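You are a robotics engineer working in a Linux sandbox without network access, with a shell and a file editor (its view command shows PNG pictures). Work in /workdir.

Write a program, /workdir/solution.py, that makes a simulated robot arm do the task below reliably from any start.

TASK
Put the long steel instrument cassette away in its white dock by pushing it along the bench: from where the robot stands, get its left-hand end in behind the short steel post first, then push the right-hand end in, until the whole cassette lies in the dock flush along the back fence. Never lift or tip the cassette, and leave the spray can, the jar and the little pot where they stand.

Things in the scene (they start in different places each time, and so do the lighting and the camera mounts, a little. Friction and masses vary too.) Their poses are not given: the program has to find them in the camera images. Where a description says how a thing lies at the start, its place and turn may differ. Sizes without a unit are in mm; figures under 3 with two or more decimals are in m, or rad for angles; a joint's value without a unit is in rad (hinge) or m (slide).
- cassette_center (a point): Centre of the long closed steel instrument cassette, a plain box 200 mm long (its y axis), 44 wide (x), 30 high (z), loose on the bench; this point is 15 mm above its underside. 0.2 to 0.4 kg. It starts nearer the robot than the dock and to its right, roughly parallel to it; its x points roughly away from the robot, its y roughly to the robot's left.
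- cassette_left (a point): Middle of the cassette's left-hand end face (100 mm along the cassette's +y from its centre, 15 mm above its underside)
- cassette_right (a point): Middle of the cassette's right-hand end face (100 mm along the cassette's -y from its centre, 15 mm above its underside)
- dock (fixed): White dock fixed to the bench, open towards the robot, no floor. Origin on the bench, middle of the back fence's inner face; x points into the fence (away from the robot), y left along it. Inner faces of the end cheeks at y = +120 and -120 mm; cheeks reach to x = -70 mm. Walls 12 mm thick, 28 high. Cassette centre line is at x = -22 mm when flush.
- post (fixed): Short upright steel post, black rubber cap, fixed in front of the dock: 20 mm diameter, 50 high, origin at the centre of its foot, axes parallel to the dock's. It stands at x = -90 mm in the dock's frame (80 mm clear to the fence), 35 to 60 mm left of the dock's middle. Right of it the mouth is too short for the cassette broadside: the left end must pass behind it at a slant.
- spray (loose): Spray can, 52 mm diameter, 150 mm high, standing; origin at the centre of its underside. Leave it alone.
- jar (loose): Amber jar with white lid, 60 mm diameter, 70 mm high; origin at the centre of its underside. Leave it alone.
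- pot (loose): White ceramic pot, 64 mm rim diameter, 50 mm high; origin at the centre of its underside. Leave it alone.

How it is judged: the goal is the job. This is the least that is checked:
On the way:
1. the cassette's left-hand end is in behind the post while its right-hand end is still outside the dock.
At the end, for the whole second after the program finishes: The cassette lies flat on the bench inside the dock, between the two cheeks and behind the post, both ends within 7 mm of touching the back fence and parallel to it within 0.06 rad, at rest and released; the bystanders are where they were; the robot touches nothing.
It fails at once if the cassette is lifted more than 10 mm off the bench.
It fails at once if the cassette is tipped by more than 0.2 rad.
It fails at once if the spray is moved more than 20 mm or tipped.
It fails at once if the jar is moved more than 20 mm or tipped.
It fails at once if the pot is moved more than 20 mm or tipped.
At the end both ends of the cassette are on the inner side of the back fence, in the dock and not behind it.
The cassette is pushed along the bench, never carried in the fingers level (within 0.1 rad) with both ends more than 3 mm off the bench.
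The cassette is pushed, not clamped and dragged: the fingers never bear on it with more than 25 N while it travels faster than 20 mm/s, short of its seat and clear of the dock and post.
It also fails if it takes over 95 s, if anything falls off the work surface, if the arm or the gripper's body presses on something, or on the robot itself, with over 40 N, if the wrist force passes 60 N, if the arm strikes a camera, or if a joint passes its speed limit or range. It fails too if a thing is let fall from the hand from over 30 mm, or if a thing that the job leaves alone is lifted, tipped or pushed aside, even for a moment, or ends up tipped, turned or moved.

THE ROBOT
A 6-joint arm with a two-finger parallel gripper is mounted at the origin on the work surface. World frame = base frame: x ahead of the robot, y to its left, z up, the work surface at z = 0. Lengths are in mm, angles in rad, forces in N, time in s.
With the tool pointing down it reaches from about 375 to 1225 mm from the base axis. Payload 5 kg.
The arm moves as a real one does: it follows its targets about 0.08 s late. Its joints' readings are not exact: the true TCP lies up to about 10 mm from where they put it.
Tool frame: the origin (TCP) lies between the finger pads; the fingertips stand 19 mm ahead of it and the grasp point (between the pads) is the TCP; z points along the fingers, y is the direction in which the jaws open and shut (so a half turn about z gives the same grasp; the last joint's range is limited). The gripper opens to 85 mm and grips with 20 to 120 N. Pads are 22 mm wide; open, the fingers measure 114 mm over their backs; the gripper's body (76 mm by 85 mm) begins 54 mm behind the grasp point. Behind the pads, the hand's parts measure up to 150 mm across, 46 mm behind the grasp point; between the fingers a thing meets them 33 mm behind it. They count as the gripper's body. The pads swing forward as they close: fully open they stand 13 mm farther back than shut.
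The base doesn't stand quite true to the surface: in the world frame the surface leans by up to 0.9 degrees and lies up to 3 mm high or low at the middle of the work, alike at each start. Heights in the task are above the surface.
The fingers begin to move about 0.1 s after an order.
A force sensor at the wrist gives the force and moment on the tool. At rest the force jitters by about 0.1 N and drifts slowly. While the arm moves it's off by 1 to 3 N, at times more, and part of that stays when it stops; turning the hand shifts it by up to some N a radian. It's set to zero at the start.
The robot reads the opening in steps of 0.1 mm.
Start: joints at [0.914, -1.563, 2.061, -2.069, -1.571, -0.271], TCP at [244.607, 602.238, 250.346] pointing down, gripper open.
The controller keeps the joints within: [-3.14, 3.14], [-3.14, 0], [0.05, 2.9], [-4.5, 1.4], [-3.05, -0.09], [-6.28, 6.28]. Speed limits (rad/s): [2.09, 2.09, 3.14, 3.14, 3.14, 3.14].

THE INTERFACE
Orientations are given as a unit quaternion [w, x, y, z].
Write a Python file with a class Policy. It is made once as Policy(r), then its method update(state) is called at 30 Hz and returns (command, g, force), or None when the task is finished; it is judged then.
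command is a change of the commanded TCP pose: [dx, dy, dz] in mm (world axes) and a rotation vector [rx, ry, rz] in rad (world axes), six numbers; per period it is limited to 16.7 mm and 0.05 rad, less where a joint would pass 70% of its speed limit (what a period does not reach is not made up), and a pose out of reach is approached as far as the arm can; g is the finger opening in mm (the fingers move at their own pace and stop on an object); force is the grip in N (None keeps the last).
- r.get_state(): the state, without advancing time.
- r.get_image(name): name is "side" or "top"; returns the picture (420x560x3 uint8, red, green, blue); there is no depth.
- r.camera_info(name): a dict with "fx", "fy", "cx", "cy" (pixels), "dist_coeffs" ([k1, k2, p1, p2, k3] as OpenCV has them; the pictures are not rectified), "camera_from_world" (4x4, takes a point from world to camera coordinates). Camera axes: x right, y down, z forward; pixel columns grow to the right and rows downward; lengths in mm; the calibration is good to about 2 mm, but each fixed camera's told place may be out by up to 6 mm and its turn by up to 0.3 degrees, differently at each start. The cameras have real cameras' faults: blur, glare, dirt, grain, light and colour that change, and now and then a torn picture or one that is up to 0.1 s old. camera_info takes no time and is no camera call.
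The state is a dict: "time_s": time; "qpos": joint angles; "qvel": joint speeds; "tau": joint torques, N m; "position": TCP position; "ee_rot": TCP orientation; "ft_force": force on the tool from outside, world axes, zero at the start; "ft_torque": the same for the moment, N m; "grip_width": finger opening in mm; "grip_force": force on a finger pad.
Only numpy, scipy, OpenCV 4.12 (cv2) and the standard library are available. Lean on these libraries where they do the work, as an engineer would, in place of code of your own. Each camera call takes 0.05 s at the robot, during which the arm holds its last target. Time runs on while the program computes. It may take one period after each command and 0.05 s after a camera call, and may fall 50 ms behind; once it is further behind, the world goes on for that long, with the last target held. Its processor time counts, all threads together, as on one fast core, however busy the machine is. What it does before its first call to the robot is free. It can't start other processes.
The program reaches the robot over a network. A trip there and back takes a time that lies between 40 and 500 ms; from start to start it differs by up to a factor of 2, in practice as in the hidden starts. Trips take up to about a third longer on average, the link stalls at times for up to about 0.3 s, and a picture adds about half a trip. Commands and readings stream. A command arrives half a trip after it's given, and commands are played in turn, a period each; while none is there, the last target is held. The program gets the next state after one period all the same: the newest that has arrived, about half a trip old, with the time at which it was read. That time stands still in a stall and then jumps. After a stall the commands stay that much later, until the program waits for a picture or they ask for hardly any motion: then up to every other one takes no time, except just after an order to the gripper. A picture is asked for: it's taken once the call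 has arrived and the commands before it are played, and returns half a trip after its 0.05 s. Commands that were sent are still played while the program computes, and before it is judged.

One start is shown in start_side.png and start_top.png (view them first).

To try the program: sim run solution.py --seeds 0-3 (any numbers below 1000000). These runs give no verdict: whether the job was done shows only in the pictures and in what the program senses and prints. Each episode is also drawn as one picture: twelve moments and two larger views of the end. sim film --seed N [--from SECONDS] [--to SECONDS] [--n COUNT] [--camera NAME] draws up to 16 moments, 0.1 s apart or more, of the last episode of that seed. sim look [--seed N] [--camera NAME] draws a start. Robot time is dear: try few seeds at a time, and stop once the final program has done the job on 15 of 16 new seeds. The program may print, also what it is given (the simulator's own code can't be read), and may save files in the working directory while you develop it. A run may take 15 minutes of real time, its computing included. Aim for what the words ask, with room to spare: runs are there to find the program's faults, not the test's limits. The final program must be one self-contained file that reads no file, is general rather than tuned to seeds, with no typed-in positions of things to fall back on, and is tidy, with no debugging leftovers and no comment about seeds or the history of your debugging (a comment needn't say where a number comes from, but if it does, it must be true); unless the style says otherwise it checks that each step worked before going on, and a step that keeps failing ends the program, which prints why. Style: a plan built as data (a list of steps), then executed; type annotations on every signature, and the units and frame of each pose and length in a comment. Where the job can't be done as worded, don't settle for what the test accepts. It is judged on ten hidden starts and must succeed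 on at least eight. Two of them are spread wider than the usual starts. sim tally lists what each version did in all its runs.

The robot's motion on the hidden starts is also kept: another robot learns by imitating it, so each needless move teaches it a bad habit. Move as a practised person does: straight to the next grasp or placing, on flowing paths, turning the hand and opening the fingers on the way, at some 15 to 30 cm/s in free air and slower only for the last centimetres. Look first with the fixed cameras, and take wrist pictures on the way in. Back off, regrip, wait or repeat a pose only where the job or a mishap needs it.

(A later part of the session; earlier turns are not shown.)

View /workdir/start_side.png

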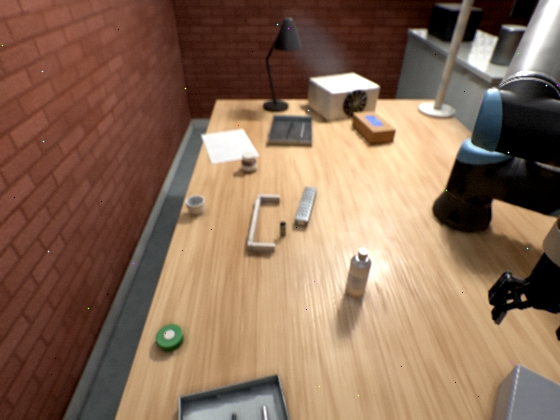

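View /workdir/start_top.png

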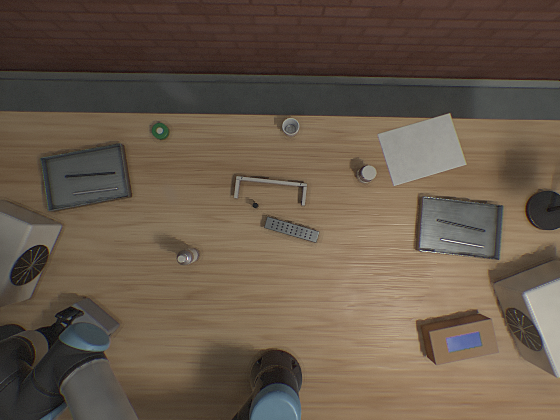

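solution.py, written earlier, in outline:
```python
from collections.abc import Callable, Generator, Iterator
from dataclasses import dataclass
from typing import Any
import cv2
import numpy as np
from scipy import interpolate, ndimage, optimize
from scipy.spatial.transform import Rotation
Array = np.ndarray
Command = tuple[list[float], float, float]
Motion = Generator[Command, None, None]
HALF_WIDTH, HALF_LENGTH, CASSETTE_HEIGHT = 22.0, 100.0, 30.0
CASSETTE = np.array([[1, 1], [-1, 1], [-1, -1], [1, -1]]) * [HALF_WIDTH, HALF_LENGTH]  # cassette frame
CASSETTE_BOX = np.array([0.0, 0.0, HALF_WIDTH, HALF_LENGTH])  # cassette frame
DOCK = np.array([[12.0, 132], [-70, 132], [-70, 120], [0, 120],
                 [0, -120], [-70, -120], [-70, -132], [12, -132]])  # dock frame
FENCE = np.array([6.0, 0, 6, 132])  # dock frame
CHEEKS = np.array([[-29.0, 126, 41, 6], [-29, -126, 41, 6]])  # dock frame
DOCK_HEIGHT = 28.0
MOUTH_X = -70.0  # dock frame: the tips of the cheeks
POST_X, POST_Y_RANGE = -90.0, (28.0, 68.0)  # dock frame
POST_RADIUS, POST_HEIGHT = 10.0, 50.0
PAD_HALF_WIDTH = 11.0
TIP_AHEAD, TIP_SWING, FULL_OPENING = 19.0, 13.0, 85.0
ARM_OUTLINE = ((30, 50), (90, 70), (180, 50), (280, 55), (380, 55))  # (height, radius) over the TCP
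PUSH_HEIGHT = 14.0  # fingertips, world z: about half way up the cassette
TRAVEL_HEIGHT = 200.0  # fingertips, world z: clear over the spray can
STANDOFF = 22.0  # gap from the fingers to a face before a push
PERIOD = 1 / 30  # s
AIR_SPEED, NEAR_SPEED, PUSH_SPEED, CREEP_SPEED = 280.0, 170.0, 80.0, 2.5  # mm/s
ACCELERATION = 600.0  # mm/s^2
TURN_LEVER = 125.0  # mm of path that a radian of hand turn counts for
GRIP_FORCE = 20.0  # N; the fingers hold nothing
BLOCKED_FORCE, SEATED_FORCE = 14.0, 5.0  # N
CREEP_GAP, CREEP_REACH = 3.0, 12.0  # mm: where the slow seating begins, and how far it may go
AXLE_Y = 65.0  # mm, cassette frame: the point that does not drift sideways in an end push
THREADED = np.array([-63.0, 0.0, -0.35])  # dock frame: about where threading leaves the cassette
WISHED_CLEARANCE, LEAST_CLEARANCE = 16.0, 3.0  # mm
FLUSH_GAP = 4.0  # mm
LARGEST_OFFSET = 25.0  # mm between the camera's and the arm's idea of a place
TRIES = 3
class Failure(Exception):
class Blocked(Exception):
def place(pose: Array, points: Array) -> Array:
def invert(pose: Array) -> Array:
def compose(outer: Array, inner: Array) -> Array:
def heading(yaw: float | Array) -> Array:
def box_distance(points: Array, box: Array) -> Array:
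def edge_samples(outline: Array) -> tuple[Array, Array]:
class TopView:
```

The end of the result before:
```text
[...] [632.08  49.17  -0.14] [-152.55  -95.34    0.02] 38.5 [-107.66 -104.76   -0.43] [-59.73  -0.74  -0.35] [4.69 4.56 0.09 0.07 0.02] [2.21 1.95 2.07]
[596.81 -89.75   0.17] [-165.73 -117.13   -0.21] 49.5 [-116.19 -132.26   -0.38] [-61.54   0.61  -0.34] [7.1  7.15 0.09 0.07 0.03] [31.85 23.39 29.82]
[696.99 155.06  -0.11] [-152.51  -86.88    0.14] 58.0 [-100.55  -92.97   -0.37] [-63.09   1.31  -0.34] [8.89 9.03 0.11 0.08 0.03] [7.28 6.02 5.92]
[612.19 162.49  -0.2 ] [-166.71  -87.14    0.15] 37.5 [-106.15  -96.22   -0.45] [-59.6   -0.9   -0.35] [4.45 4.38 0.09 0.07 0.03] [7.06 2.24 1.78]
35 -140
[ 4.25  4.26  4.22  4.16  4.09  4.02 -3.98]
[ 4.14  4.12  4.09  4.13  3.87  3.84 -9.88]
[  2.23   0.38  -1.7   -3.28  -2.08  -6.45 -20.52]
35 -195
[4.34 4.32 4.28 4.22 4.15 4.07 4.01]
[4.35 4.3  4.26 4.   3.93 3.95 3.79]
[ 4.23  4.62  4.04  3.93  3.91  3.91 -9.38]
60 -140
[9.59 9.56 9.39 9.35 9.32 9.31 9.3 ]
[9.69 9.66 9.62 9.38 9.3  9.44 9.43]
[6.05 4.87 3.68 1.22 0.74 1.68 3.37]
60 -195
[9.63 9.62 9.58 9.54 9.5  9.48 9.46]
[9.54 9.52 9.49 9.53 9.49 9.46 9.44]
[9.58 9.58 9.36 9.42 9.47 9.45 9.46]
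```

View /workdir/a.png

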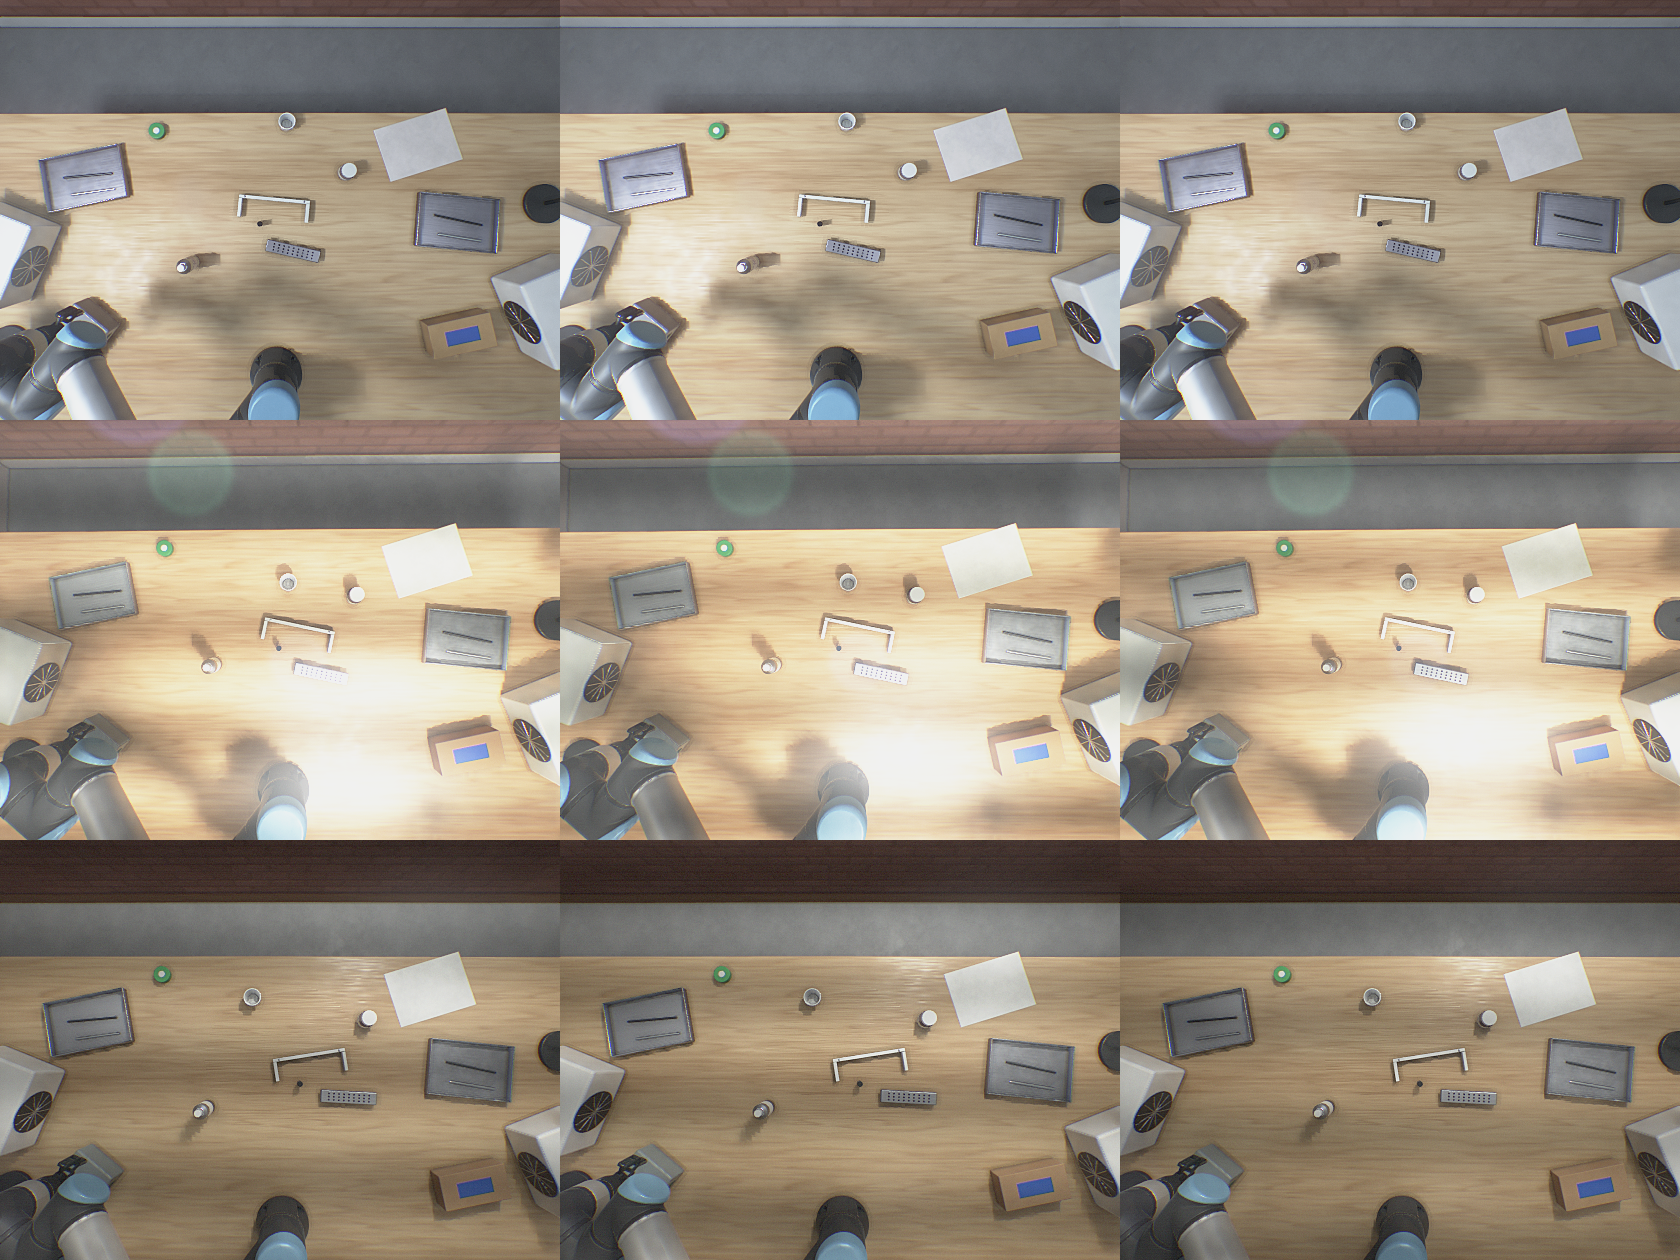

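```bash
cd /workdir; cat > dbg_tail.py <<'E'

import pickle
np.set_printoptions(precision=2,suppress=True,linewidth=200)
_P=Policy
class _R:
    def __init__(s,r):s.r=r;s.ims=[]
    def get_image(s,n):
        im=s.r.get_image(n);s.ims.append(im);return im
    def camera_info(s,n):return s.r.camera_info(n)
class Policy(_P):
    def __init__(s,r):
        super().__init__(_R(r));s.log=[];s.looks=[]
    def survey(s):
        super().survey();print('dock',s.dock,'post',s.post[1],'cas',s.cassette)
    def locate(s,n,reach):
        o=super().locate(n,reach)
        s.looks.append(dict(im=s.robot.ims[-n:],target=s.target,offset=s.offset,pred=s.cassette,seen=o))
        print('t %.1f'%s.state['time_s'],'pred',s.cassette,'seen',o,'err',None if o is None else compose(invert(s.cassette),o)*[1,1,100],'off',s.offset,'clr %.1f'%s.route.clearance)
        return o
    def creep(s):
        a=s.target;t=s.state['time_s'];yield from super().creep()
        print('creep %.1f mm %.1f s'%(np.linalg.norm(s.target-a),s.state['time_s']-t))
    def update(s,st):
        c=super().update(st)
        s.log.append([st['time_s'],*s.target,*st['position'],*st['ft_force'],st['grip_width']])
        if c is None:
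            print('resid',s.target[:2]-st['position'][:2])
            pickle.dump(dict(log=np.array(s.log),looks=s.looks,first=s.robot.ims[:3],info=s.robot.camera_info('top'),dock=s.dock,post=s.post),open('/workdir/data/r_%d_%d.pkl'%(s.dock[0],s.dock[1]),'wb'))
        return c
E
cat solution.py dbg_tail.py > dbg.py; sim run dbg.py --seeds 0,2
```

```text
seed 0: ran (15.15 s, 0.17 s of it while the program computed)
  peaks (forces smoothed over 0.04 s; joint_speed as a share of its limit): {'wrist_N': 10.24, 'joint_speed': 0.42}
  printed:
    dock [696.29 114.35  -0.22] post 57.0 cas [-163.91  -91.07   -0.23]
    t 6.7 pred [-108.8  -108.78   -0.39] seen [-115.98 -107.91   -0.39] err [-6.97 -1.91 -0.1 ] off [0. 0.] clr 8.7
    t 9.1 pred [-62.91   1.27  -0.34] seen [-60.8   -1.61  -0.33] err [ 2.95 -2.01  1.36] off [-5.71  3.96] clr 8.8
    creep 1.1 mm 0.5 s
    t 13.7 pred [-22.   -7.5   0. ] seen [-21.23  -7.8    0.  ] err [ 0.77 -0.3   0.36] off [-6.78  2.26] clr 8.8
    Done: the cassette lies flush in its dock.
    resid [-1.83  0.34]
seed 2: ran (16.08 s, 0.32 s of it while the program computed)
  peaks (forces smoothed over 0.04 s; joint_speed as a share of its limit): {'wrist_N': 9.67, 'joint_speed': 0.41}
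  printed:
    dock [693.28 -13.91  -0.18] post 52.0 cas [-171.99 -110.14   -0.17]
    t 7.2 pred [-115.1  -126.4    -0.39] seen [-121.7  -126.15   -0.39] err [-6.2  -2.26  0.07] off [0. 0.] clr 7.7
    t 9.9 pred [-61.91   0.36  -0.34] seen [-60.07   2.12  -0.34] err [ 1.15  2.28 -0.31] off [-5.23  3.36] clr 7.9
    creep 1.3 mm 0.6 s
    t 14.7 pred [-22.    -3.93   0.  ] seen [-19.91  -5.34   0.01] err [ 2.09 -1.41  1.01] off [-4.1   5.33] clr 7.9
    Done: the cassette lies flush in its dock.
    resid [-1.6   0.25]
seed 0 drawn, picture: /workdir/pics/film_21_0.png
seed 2 drawn, picture: /workdir/pics/film_21_2.png
2 run
```

View /workdir/pics/film_21_0.png

```bash
cd /workdir; cat > v4.py <<'E'
import pickle,glob,sys,os,cv2,numpy as np
import solution as S
np.set_printoptions(precision=2,suppress=True,linewidth=200,threshold=100000)
fs=sorted(glob.glob('data/r_*.pkl'),key=os.path.getmtime)[-int(sys.argv[1]):]
rows=[]
for f in fs:
    d=pickle.load(open(f,'rb'));T=[];print(f)
    for L in d['looks'][:4]:
        v=S.TopView(np.median(L['im'],0),d['info'])
        v.ignore(S.place(d['dock'],S.DOCK),28);v.ignore_disc(S.place(d['dock'],d['post'][None])[0],10,50)
        for h,r in S.ARM_OUTLINE:v.ignore_disc(L['target'][:2]+L['offset'],r,L['target'][2]+h)
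        g=np.clip((v.greyness+.6)*300,0,255);b=np.clip(np.exp(v.brightness)/3,0,255)
        im=np.dstack([g,g*(.8+.2*v.usable),g]).astype(np.uint8)
        c=v.cells(S.place(d['dock'],np.array([[-70.,-50]]))[0]).astype(int)
        im=cv2.resize(im,None,fx=3,fy=3,interpolation=cv2.INTER_CUBIC)
        for p,col in((d['dock'],(255,0,0)),):cv2.polylines(im,[np.round((v.cells(S.place(p,S.DOCK))*3+1)*16).astype(np.int32)],True,col,1,cv2.LINE_AA,4)
        if L['seen'] is not None:cv2.polylines(im,[np.round((v.cells(S.place(S.compose(d['dock'],L['seen']),S.CASSETTE),30)*3+1)*16).astype(np.int32)],True,(0,0,255),1,cv2.LINE_AA,4)
        T.append(cv2.getRectSubPix(im,(400,620),(float(c[0]*3),float(c[1]*3))).transpose(1,0,2)[::-1,::-1])
    rows.append(np.hstack((T+[T[0]*0]*3)[:3]))
cv2.imwrite('a.png',np.vstack(rows))
if len(sys.argv)>2:print(d['log'][::3][:,[0,1,2,3,4,5,9,10,11,12]]);print(d['log'][-75:-30])
E
python3 v4.py 2 1
```

View /workdir/a.png

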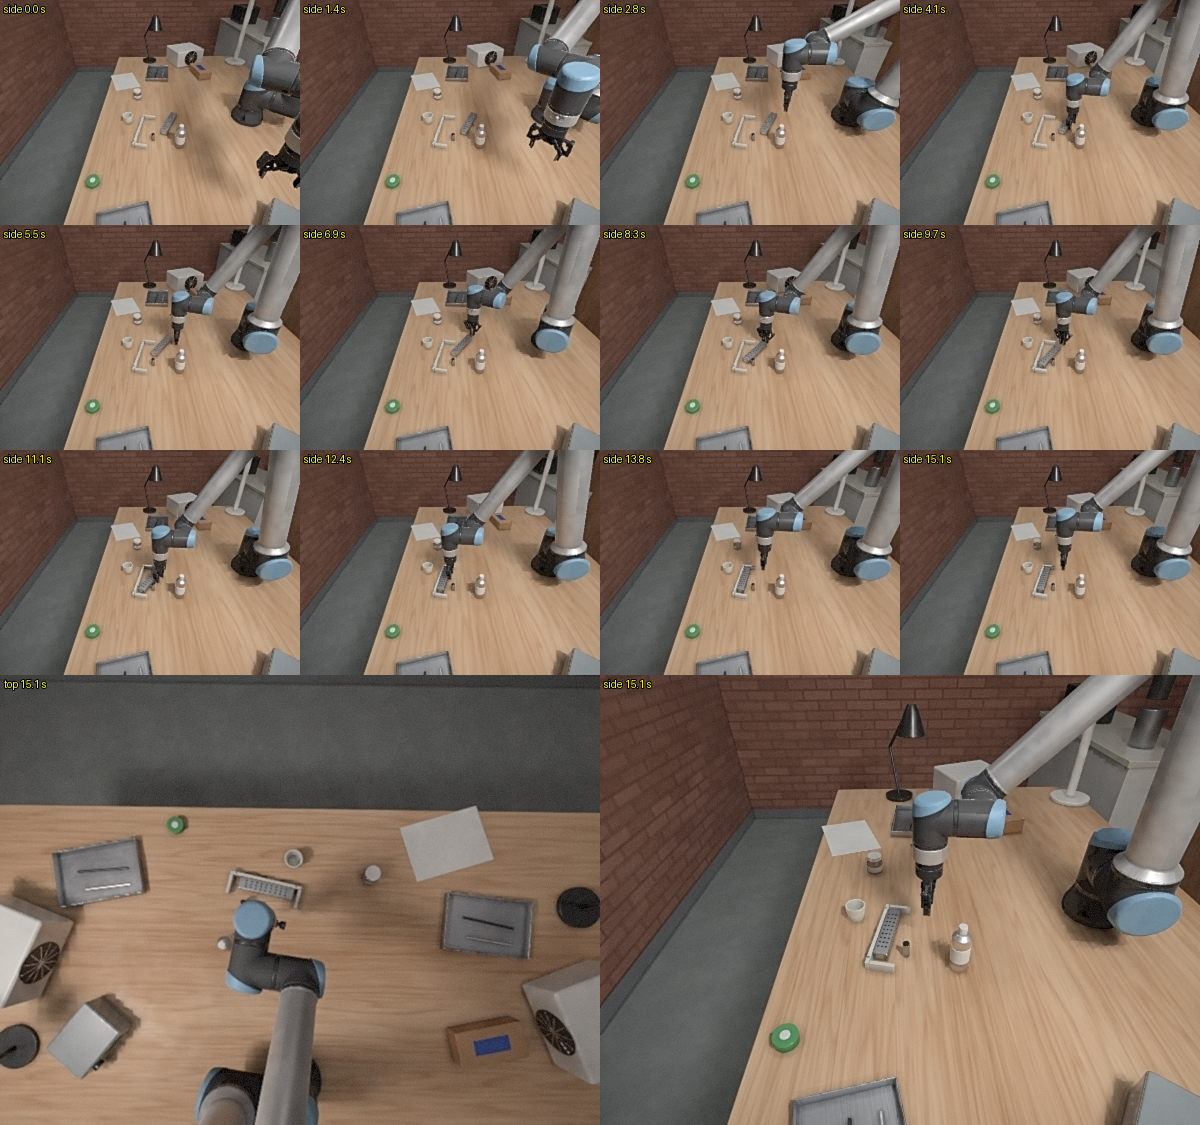

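```text
data/r_693_-13.pkl
data/r_696_114.pkl
[[  0.   244.71 602.   244.32   1.18  84.99   0.     0.     0.    85.34]
 [  0.62 245.87 599.36 244.09   1.18  84.88   0.02   0.08   0.13  85.34]
 [  0.72 249.18 591.78 243.41   1.15  84.56  -0.47   0.67  -0.15  85.06]
 [  0.82 254.8  578.95 242.27   1.11  84.02  -0.94   0.82   0.27  84.77]
 [  0.92 262.65 561.   240.68   1.05  83.26  -0.31   0.64  -0.63  84.49]
 [  1.02 272.55 538.4  238.67   0.98  82.31   0.4    0.86  -0.2   83.92]
 [  1.12 283.03 514.46 236.54   0.9   81.3   -0.29   0.96  -0.11  83.07]
 [  1.22 293.51 490.52 234.41   0.82  80.29   1.41   0.21  -0.73  82.08]
 [  1.32 303.98 466.58 232.28   0.74  79.29   0.03  -0.15  -0.65  81.08]
 [  1.42 314.46 442.64 230.15   0.66  78.28   0.72  -0.28  -0.82  80.09]
 [  1.52 324.94 418.7  228.02   0.58  77.27   1.56   0.13  -0.17  79.09]
 [  1.62 335.42 394.76 225.89   0.5   76.26   1.33  -0.26   0.39  78.1 ]
 [  1.72 345.9  370.82 223.76   0.43  75.25   2.18   0.15  -0.29  77.11]
 [  1.82 356.38 346.88 221.63   0.35  74.24   1.75  -0.82  -0.71  76.11]
 [  1.92 366.86 322.94 219.5    0.27  73.24   2.7   -1.26   0.22  74.98]
 [  2.02 377.33 299.   217.37   0.19  72.23   2.11  -1.51   0.06  73.98]
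 [  2.12 387.81 275.06 215.24   0.11  71.22   1.69  -1.86   0.53  72.99]
 [  2.22 398.29 251.11 213.12   0.03  70.21   1.46  -2.55  -0.07  71.99]
 [  2.32 408.77 227.17 210.99  -0.05  69.2    2.08  -1.4    0.81  71.  ]
 [  2.42 419.25 203.23 208.86  -0.12  68.19   2.66  -2.26  -0.18  70.01]
 [  2.52 429.73 179.29 206.73  -0.2   67.19   2.04  -2.87  -0.28  69.01]
 [  2.62 440.21 155.36 204.58  -0.28  66.18   2.43  -2.92  -0.25  68.02]
 [  2.72 450.04 132.89 199.52  -0.36  65.23   2.73  -1.97  -0.95  67.02]
 [  2.82 457.19 116.56 186.16  -0.41  64.54   2.98  -3.78   0.84  66.03]
 [  2.92 461.44 106.85 163.73  -0.44  64.13   3.54  -4.37   0.99  65.04]
 [  3.02 462.79 103.76 136.19  -0.45  64.     2.49  -6.05   1.97  64.47]
 [  3.12 462.84 103.65 108.19  -0.45  64.     3.1   -4.62  -0.05  64.04]
 [  3.22 462.84 103.65  80.19  -0.45  64.     2.26  -4.62   0.55  64.04]
 [  3.32 462.84 103.65  53.27  -0.45  64.     2.94  -4.83  -0.09  64.04]
 [  3.42 464.07 103.05  31.61  -0.45  64.     1.79  -4.02  -0.16  64.04]
 [  3.52 471.31  99.54  18.19  -0.45  64.     2.14  -3.25  -1.54  64.04]
 [  3.62 481.88  94.41  14.16  -0.45  64.     1.21  -3.62  -2.11  64.04]
 [  3.72 489.64  90.64  14.    -0.45  64.     2.23  -3.94  -1.47  64.04]
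 [  3.82 496.79  87.48  14.    -0.46  64.     3.36  -3.98  -0.27  64.04]
 [  3.92 503.85  84.6   14.    -0.48  64.     2.47  -3.65  -0.63  64.04]
 [  4.02 510.85  81.59  14.    -0.5   64.     2.12  -3.24   0.12  64.04]
 [  4.12 517.8   78.45  14.    -0.52  64.     1.98  -4.38   0.2   64.04]
 [  4.22 524.68  75.17  14.    -0.54  64.     2.03  -3.83   1.23  64.04]
 [  4.32 531.49  71.75  14.    -0.56  64.     1.48  -3.38   0.6   64.04]
 [  4.42 538.24  68.21  14.    -0.58  64.     1.23  -3.23   0.78  64.04]
 [  4.52 544.75  64.63  14.    -0.6   64.     1.5   -3.7    0.52  64.04]
 [  4.62 545.63  63.44  14.    -0.6   63.89   1.44  -4.06   0.64  64.04]
 [  4.72 537.32  63.27  14.    -0.59  62.51   3.56  -4.36  -0.11  64.04]
 [  4.82 524.84  58.51  14.    -0.54  58.53   3.47  -4.02  -0.42  63.76]
 [  4.92 512.3   50.24  14.    -0.48  53.07   3.2   -3.36   0.03  61.77]
 [  5.02 500.95  40.71  14.    -0.41  47.27   2.59  -4.04  -0.29  57.51]
 [  5.12 490.36  30.52  14.    -0.35  41.31   1.8   -3.7   -0.43  51.97]
 [  5.22 480.42  19.99  14.    -0.27  35.45   3.12  -4.14   0.14  46.15]
 [  5.32 471.38   9.32  14.    -0.2   30.09   2.55  -3.46  -1.02  40.19]
 [  5.42 463.47  -1.4   14.    -0.11  25.38   2.02  -2.79  -0.87  34.36]
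 [  5.52 456.93 -12.1   14.    -0.02  21.47   1.79  -3.56   0.74  29.11]
 [  5.62 452.05 -22.65  14.     0.08  18.51   1.89  -2.34   0.16  24.57]
 [  5.72 449.09 -32.88  14.     0.18  16.67   2.53  -2.96   0.29  20.73]
 [  5.82 448.2  -42.59  14.     0.29  16.02   2.17  -2.38   0.22  18.03]
 [  5.92 449.4  -51.68  14.     0.41  16.     2.33  -2.19   0.29  16.47]
 [  6.02 452.68 -60.05  14.     0.52  16.     1.54  -1.15   0.25  16.05]
 [  6.12 458.08 -67.53  14.     0.64  16.     1.31  -1.03  -0.04  16.05]
 [  6.22 465.46 -74.    14.     0.75  16.     1.09  -1.98   0.26  16.05]
 [  6.32 474.26 -79.25  14.     0.85  16.     0.42  -1.2    0.41  16.05]
 [  6.42 481.58 -82.51  14.     0.92  16.     0.04  -0.3   -0.55  16.05]
 [  6.52 485.35 -83.9   14.     0.96  16.     0.54  -0.98  -0.45  16.05]
 [  6.62 486.2  -84.2   14.     0.96  16.     1.01  -0.01  -0.01  16.05]
 [  6.84 487.23 -82.69  14.     0.96  16.     0.24   0.06  -0.23  16.05]
 [  6.94 490.7  -77.61  14.     0.96  16.     0.11  -0.36   0.02  16.05]
 [  7.04 495.22 -71.02  14.     0.96  16.     0.19  -0.68   0.2   16.05]
 [  7.14 499.75 -64.43  14.     0.96  16.     0.42   0.08   0.58  16.05]
 [  7.24 502.84 -57.39  14.     0.96  16.     0.96   0.12  -0.57  16.05]
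 [  7.34 504.67 -49.89  14.     0.94  16.     1.37  -0.58  -0.01  16.05]
 [  7.44 507.05 -42.47  14.     0.92  16.    -0.06  -0.75   0.19  16.05]
 [  7.54 510.01 -35.19  14.     0.91  16.     0.29  -0.32   0.67  16.05]
 [  7.64 513.51 -28.09  14.     0.9   16.     0.16  -0.92   0.69  16.05]
 [  7.74 517.57 -21.25  14.     0.9   16.     0.03  -0.57   0.96  16.05]
 [  7.84 522.14 -14.7   14.     0.89  16.     0.4   -0.79   1.09  16.05]
 [  7.94 527.17  -8.49  14.     0.89  16.    -0.16  -0.73   1.08  16.05]
 [  8.04 532.61  -2.65  14.     0.9   16.     0.12  -0.56   0.68  16.05]
 [  8.14 538.4    2.81  14.     0.9   16.    -0.27  -0.93   0.98  16.05]
 [  8.24 544.46   7.89  14.     0.91  16.     0.04  -0.87   1.09  16.05]
 [  8.34 550.74  12.6   14.     0.93  16.    -0.14  -1.09   1.46  16.05]
 [  8.44 557.18  16.98  14.     0.94  16.    -0.35  -0.91   0.85  16.05]
 [  8.54 563.73  21.05  14.     0.96  16.     0.14  -0.53   0.69  16.05]
 [  8.64 570.36  24.87  14.     0.98  16.    -0.17  -1.29   0.81  16.05]
 [  8.74 576.97  28.43  14.     1.    16.     0.27  -0.69   0.93  16.05]
 [  8.84 581.23  30.63  14.     1.01  16.    -0.19  -0.54   0.58  16.05]
 [  8.94 582.09  31.07  14.     1.01  16.     0.06  -0.63   0.5   16.05]
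 [  9.04 582.09  31.07  14.     1.01  16.     0.03  -0.7    0.8   16.05]
 [  9.27 581.2   29.47  14.     1.01  16.     0.01  -0.81   0.79  16.05]
 [  9.37 577.42  23.95  14.     1.01  16.     0.87   0.36  -0.28  16.05]
 [  9.47 568.34  16.22  14.     0.98  16.     1.33   0.18  -0.04  16.05]
 [  9.57 555.85  12.58  14.     0.9   16.     1.53  -0.35   0.19  16.05]
 [  9.67 544.89  14.03  14.     0.79  16.     0.85  -1.48   0.64  16.05]
 [  9.77 537.57  19.21  14.     0.68  16.     0.1   -0.63   0.22  16.05]
 [  9.87 533.18  26.54  14.     0.56  16.     0.36  -1.07  -0.35  16.05]
 [  9.97 530.75  35.04  14.     0.45  16.     0.06  -0.74  -0.75  16.05]
 [ 10.07 529.67  44.22  14.     0.33  16.05   1.69  -0.81  -0.54  16.05]
 [ 10.17 529.8   53.6   14.     0.22  16.72   1.38  -0.63  -0.41  16.05]
 [ 10.27 531.31  62.98  14.     0.11  18.4    1.38  -1.8   -0.44  16.19]
 [ 10.37 534.3   72.28  14.    -0.01  21.16   2.04  -2.39  -0.47  17.04]
 [ 10.47 538.86  81.41  14.    -0.11  25.06   2.76  -1.79  -0.02  18.89]
 [ 10.57 545.01  90.28  14.    -0.22  30.13   2.27  -3.11   0.1   21.87]
 [ 10.67 552.65  98.77  14.    -0.32  36.12   2.82  -3.29   0.84  25.99]
 [ 10.77 561.62 106.5   14.    -0.42  42.13   1.71  -3.54   0.3   31.24]
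 [ 10.87 572.71 112.17  14.    -0.5   47.46   1.57  -4.01  -0.1   37.2 ]
 [ 10.97 583.67 112.39  14.    -0.54  49.88   2.37  -3.16  -0.21  43.17]
 [ 11.07 591.07 108.56  14.    -0.54  50.     2.89  -3.1   -0.58  48.28]
 [ 11.17 596.76 104.38  14.    -0.52  50.     1.98  -3.64  -0.43  49.98]
 [ 11.27 601.45 100.28  14.    -0.48  50.     2.18  -3.97   0.11  49.98]
 [ 11.37 606.3   96.38  14.    -0.44  50.     1.51  -3.92   0.34  49.98]
 [ 11.47 611.31  92.67  14.    -0.4   50.     1.46  -3.72  -0.25  49.98]
 [ 11.57 616.46  89.16  14.    -0.36  50.     1.57  -3.3    0.41  49.98]
 [ 11.67 621.75  85.87  14.    -0.32  50.     1.68  -3.86   0.79  49.98]
 [ 11.77 627.16  82.78  14.    -0.28  50.     1.59  -3.58   0.67  49.98]
 [ 11.87 632.55  79.99  14.    -0.24  50.     1.08  -3.32   0.53  49.98]
 [ 11.97 635.64  78.5   14.    -0.22  50.     1.68  -3.2    0.52  49.98]
 [ 12.07 636.16  78.26  14.    -0.22  50.     2.47  -3.38   0.53  49.98]
 [ 12.17 636.32  78.22  14.    -0.22  50.     1.88  -3.08   0.48  49.98]
 [ 12.27 636.57  78.17  14.    -0.22  50.     1.35  -3.13   0.76  49.98]
 [ 12.37 636.81  78.11  14.    -0.22  50.     1.53  -2.9    0.86  49.98]
 [ 12.47 637.06  78.06  14.    -0.22  50.    -0.22  -2.61   2.03  49.98]
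 [ 12.57 636.96  78.08  14.03  -0.22  50.    -3.32  -2.43   5.12  49.98]
 [ 12.67 634.09  78.72  14.78  -0.22  50.    -4.95  -2.69   6.88  49.98]
 [ 12.77 628.65  79.92  21.19  -0.22  50.     3.17  -2.97  -0.24  49.98]
 [ 12.87 625.81  80.55  35.45  -0.22  50.     2.29  -3.27  -1.18  49.98]
 [ 12.97 623.    81.17  51.92  -0.22  50.     2.38  -3.22  -0.37  49.98]
 [ 13.07 613.49  83.28  65.61  -0.22  50.     3.62  -2.77   0.07  49.98]
 [ 13.17 600.69  86.12  76.37  -0.22  50.     2.84  -3.26   0.91  49.98]
 [ 13.27 586.61  89.24  85.33  -0.22  50.     2.46  -2.81   0.13  49.98]
 [ 13.37 572.6   92.34  92.79  -0.22  50.     2.8   -2.87  -0.16  49.98]
 [ 13.47 562.58  94.56  97.57  -0.22  50.     1.8   -2.87   0.52  49.98]
 [ 13.57 558.    95.58  99.63  -0.22  50.     1.46  -2.9    0.17  49.98]
 [ 13.67 557.16  95.76 100.    -0.22  50.     1.95  -2.75   0.25  49.98]]
[[ 11.23 599.87 101.63  14.    -0.5   50.   591.84 107.98  28.51   2.22  -3.62  -0.26  49.98]
 [ 11.27 601.45 100.28  14.    -0.48  50.   593.83 106.62  28.48   2.18  -3.97   0.11  49.98]
 [ 11.3  603.05  98.96  14.    -0.47  50.   595.64 105.23  28.48   1.6   -3.81   0.55  49.98]
 [ 11.33 604.67  97.66  14.    -0.46  50.   597.31 103.85  28.48   1.36  -3.76   0.16  49.98]
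 [ 11.37 606.3   96.38  14.    -0.44  50.   598.92 102.47  28.48   1.51  -3.92   0.34  49.98]
 [ 11.4  607.95  95.12  14.    -0.43  50.   600.5  101.11  28.47   1.71  -3.81   0.18  49.98]
 [ 11.43 609.62  93.88  14.    -0.42  50.   602.1   99.77  28.47   1.89  -3.67  -0.11  49.98]
 [ 11.47 611.31  92.67  14.    -0.4   50.   603.71  98.46  28.48   1.46  -3.72  -0.25  49.98]
 [ 11.5  613.01  91.48  14.    -0.39  50.   605.33  97.16  28.48   1.65  -3.58  -0.33  49.98]
 [ 11.53 614.73  90.31  14.    -0.38  50.   606.97  95.89  28.48   1.59  -3.69   0.72  49.98]
 [ 11.57 616.46  89.16  14.    -0.36  50.   608.63  94.64  28.49   1.57  -3.3    0.41  49.98]
 [ 11.6  618.21  88.04  14.    -0.35  50.   610.31  93.41  28.49   1.3   -3.5    0.89  49.98]
 [ 11.63 619.97  86.94  14.    -0.34  50.   612.01  92.21  28.5    1.47  -3.81   1.44  49.98]
 [ 11.67 621.75  85.87  14.    -0.32  50.   613.72  91.03  28.5    1.68  -3.86   0.79  49.98]
 [ 11.7  623.54  84.81  14.    -0.31  50.   615.44  89.87  28.5    1.62  -3.65   0.75  49.98]
 [ 11.73 625.34  83.79  14.    -0.3   50.   617.18  88.73  28.5    2.33  -3.83   0.78  49.98]
 [ 11.77 627.16  82.78  14.    -0.28  50.   618.93  87.62  28.5    1.59  -3.58   0.67  49.98]
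 [ 11.8  628.99  81.81  14.    -0.27  50.   620.7   86.53  28.5    1.91  -3.11   0.77  49.98]
 [ 11.83 630.82  80.86  14.    -0.26  50.   622.48  85.46  28.5    1.42  -3.48   0.47  49.98]
 [ 11.87 632.55  79.99  14.    -0.24  50.   624.28  84.42  28.5    1.08  -3.32   0.53  49.98]
 [ 11.9  633.97  79.3   14.    -0.23  50.   626.09  83.4   28.5    2.26  -3.42   0.54  49.98]
 [ 11.93 634.98  78.82  14.    -0.23  50.   627.91  82.41  28.5    2.4   -3.47   0.75  49.98]
 [ 11.97 635.64  78.5   14.    -0.22  50.   629.71  81.46  28.5    1.68  -3.2    0.52  49.98]
 [ 12.   636.    78.34  14.    -0.22  50.   631.43  80.58  28.5    2.06  -3.57   0.42  49.98]
 [ 12.03 636.16  78.26  14.    -0.22  50.   632.94  79.82  28.52   2.06  -3.58   0.29  49.98]
 [ 12.07 636.16  78.26  14.    -0.22  50.   634.16  79.22  28.53   2.47  -3.38   0.53  49.98]
 [ 12.1  636.16  78.26  14.    -0.22  50.   635.04  78.79  28.53   2.07  -3.26   0.55  49.98]
 [ 12.13 636.24  78.24  14.    -0.22  50.   635.63  78.51  28.53   2.02  -3.14   0.52  49.98]
 [ 12.17 636.32  78.22  14.    -0.22  50.   635.96  78.35  28.53   1.88  -3.08   0.48  49.98]
 [ 12.2  636.4   78.2   14.    -0.22  50.   636.08  78.29  28.51   1.89  -2.93   0.78  49.98]
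 [ 12.23 636.49  78.19  14.    -0.22  50.   636.14  78.26  28.5    1.58  -2.74   0.79  49.98]
 [ 12.27 636.57  78.17  14.    -0.22  50.   636.19  78.25  28.49   1.35  -3.13   0.76  49.98]
 [ 12.3  636.65  78.15  14.    -0.22  50.   636.25  78.23  28.49   1.36  -2.8    0.53  49.98]
 [ 12.33 636.73  78.13  14.    -0.22  50.   636.32  78.22  28.49   1.58  -2.78   1.    49.98]
 [ 12.37 636.81  78.11  14.    -0.22  50.   636.4   78.2   28.49   1.53  -2.9    0.86  49.98]
 [ 12.4  636.89  78.1   14.    -0.22  50.   636.48  78.18  28.49   1.24  -2.9    0.9   49.98]
 [ 12.43 636.97  78.08  14.    -0.22  50.   636.56  78.17  28.49   0.91  -2.78   1.07  49.98]
 [ 12.47 637.06  78.06  14.    -0.22  50.   636.6   78.16  28.47  -0.22  -2.61   2.03  49.98]
 [ 12.5  637.14  78.04  14.    -0.22  50.   636.63  78.16  28.46  -1.    -2.72   3.2   49.98]
 [ 12.53 637.22  78.02  14.    -0.22  50.   636.66  78.15  28.44  -2.19  -2.45   4.21  49.98]
 [ 12.57 636.96  78.08  14.03  -0.22  50.   636.69  78.15  28.43  -3.32  -2.43   5.12  49.98]
 [ 12.6  636.44  78.19  14.08  -0.22  50.   636.72  78.14  28.42  -4.25  -2.52   6.48  49.98]
 [ 12.63 635.47  78.41  14.27  -0.22  50.   636.74  78.14  28.4   -5.67  -2.33   7.75  49.98]
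 [ 12.67 634.09  78.72  14.78  -0.22  50.   636.72  78.15  28.41  -4.95  -2.69   6.88  49.98]
 [ 12.7  632.3   79.11  15.96  -0.22  50.   636.61  78.18  28.46  -0.55  -2.91   2.95  49.98]]
```

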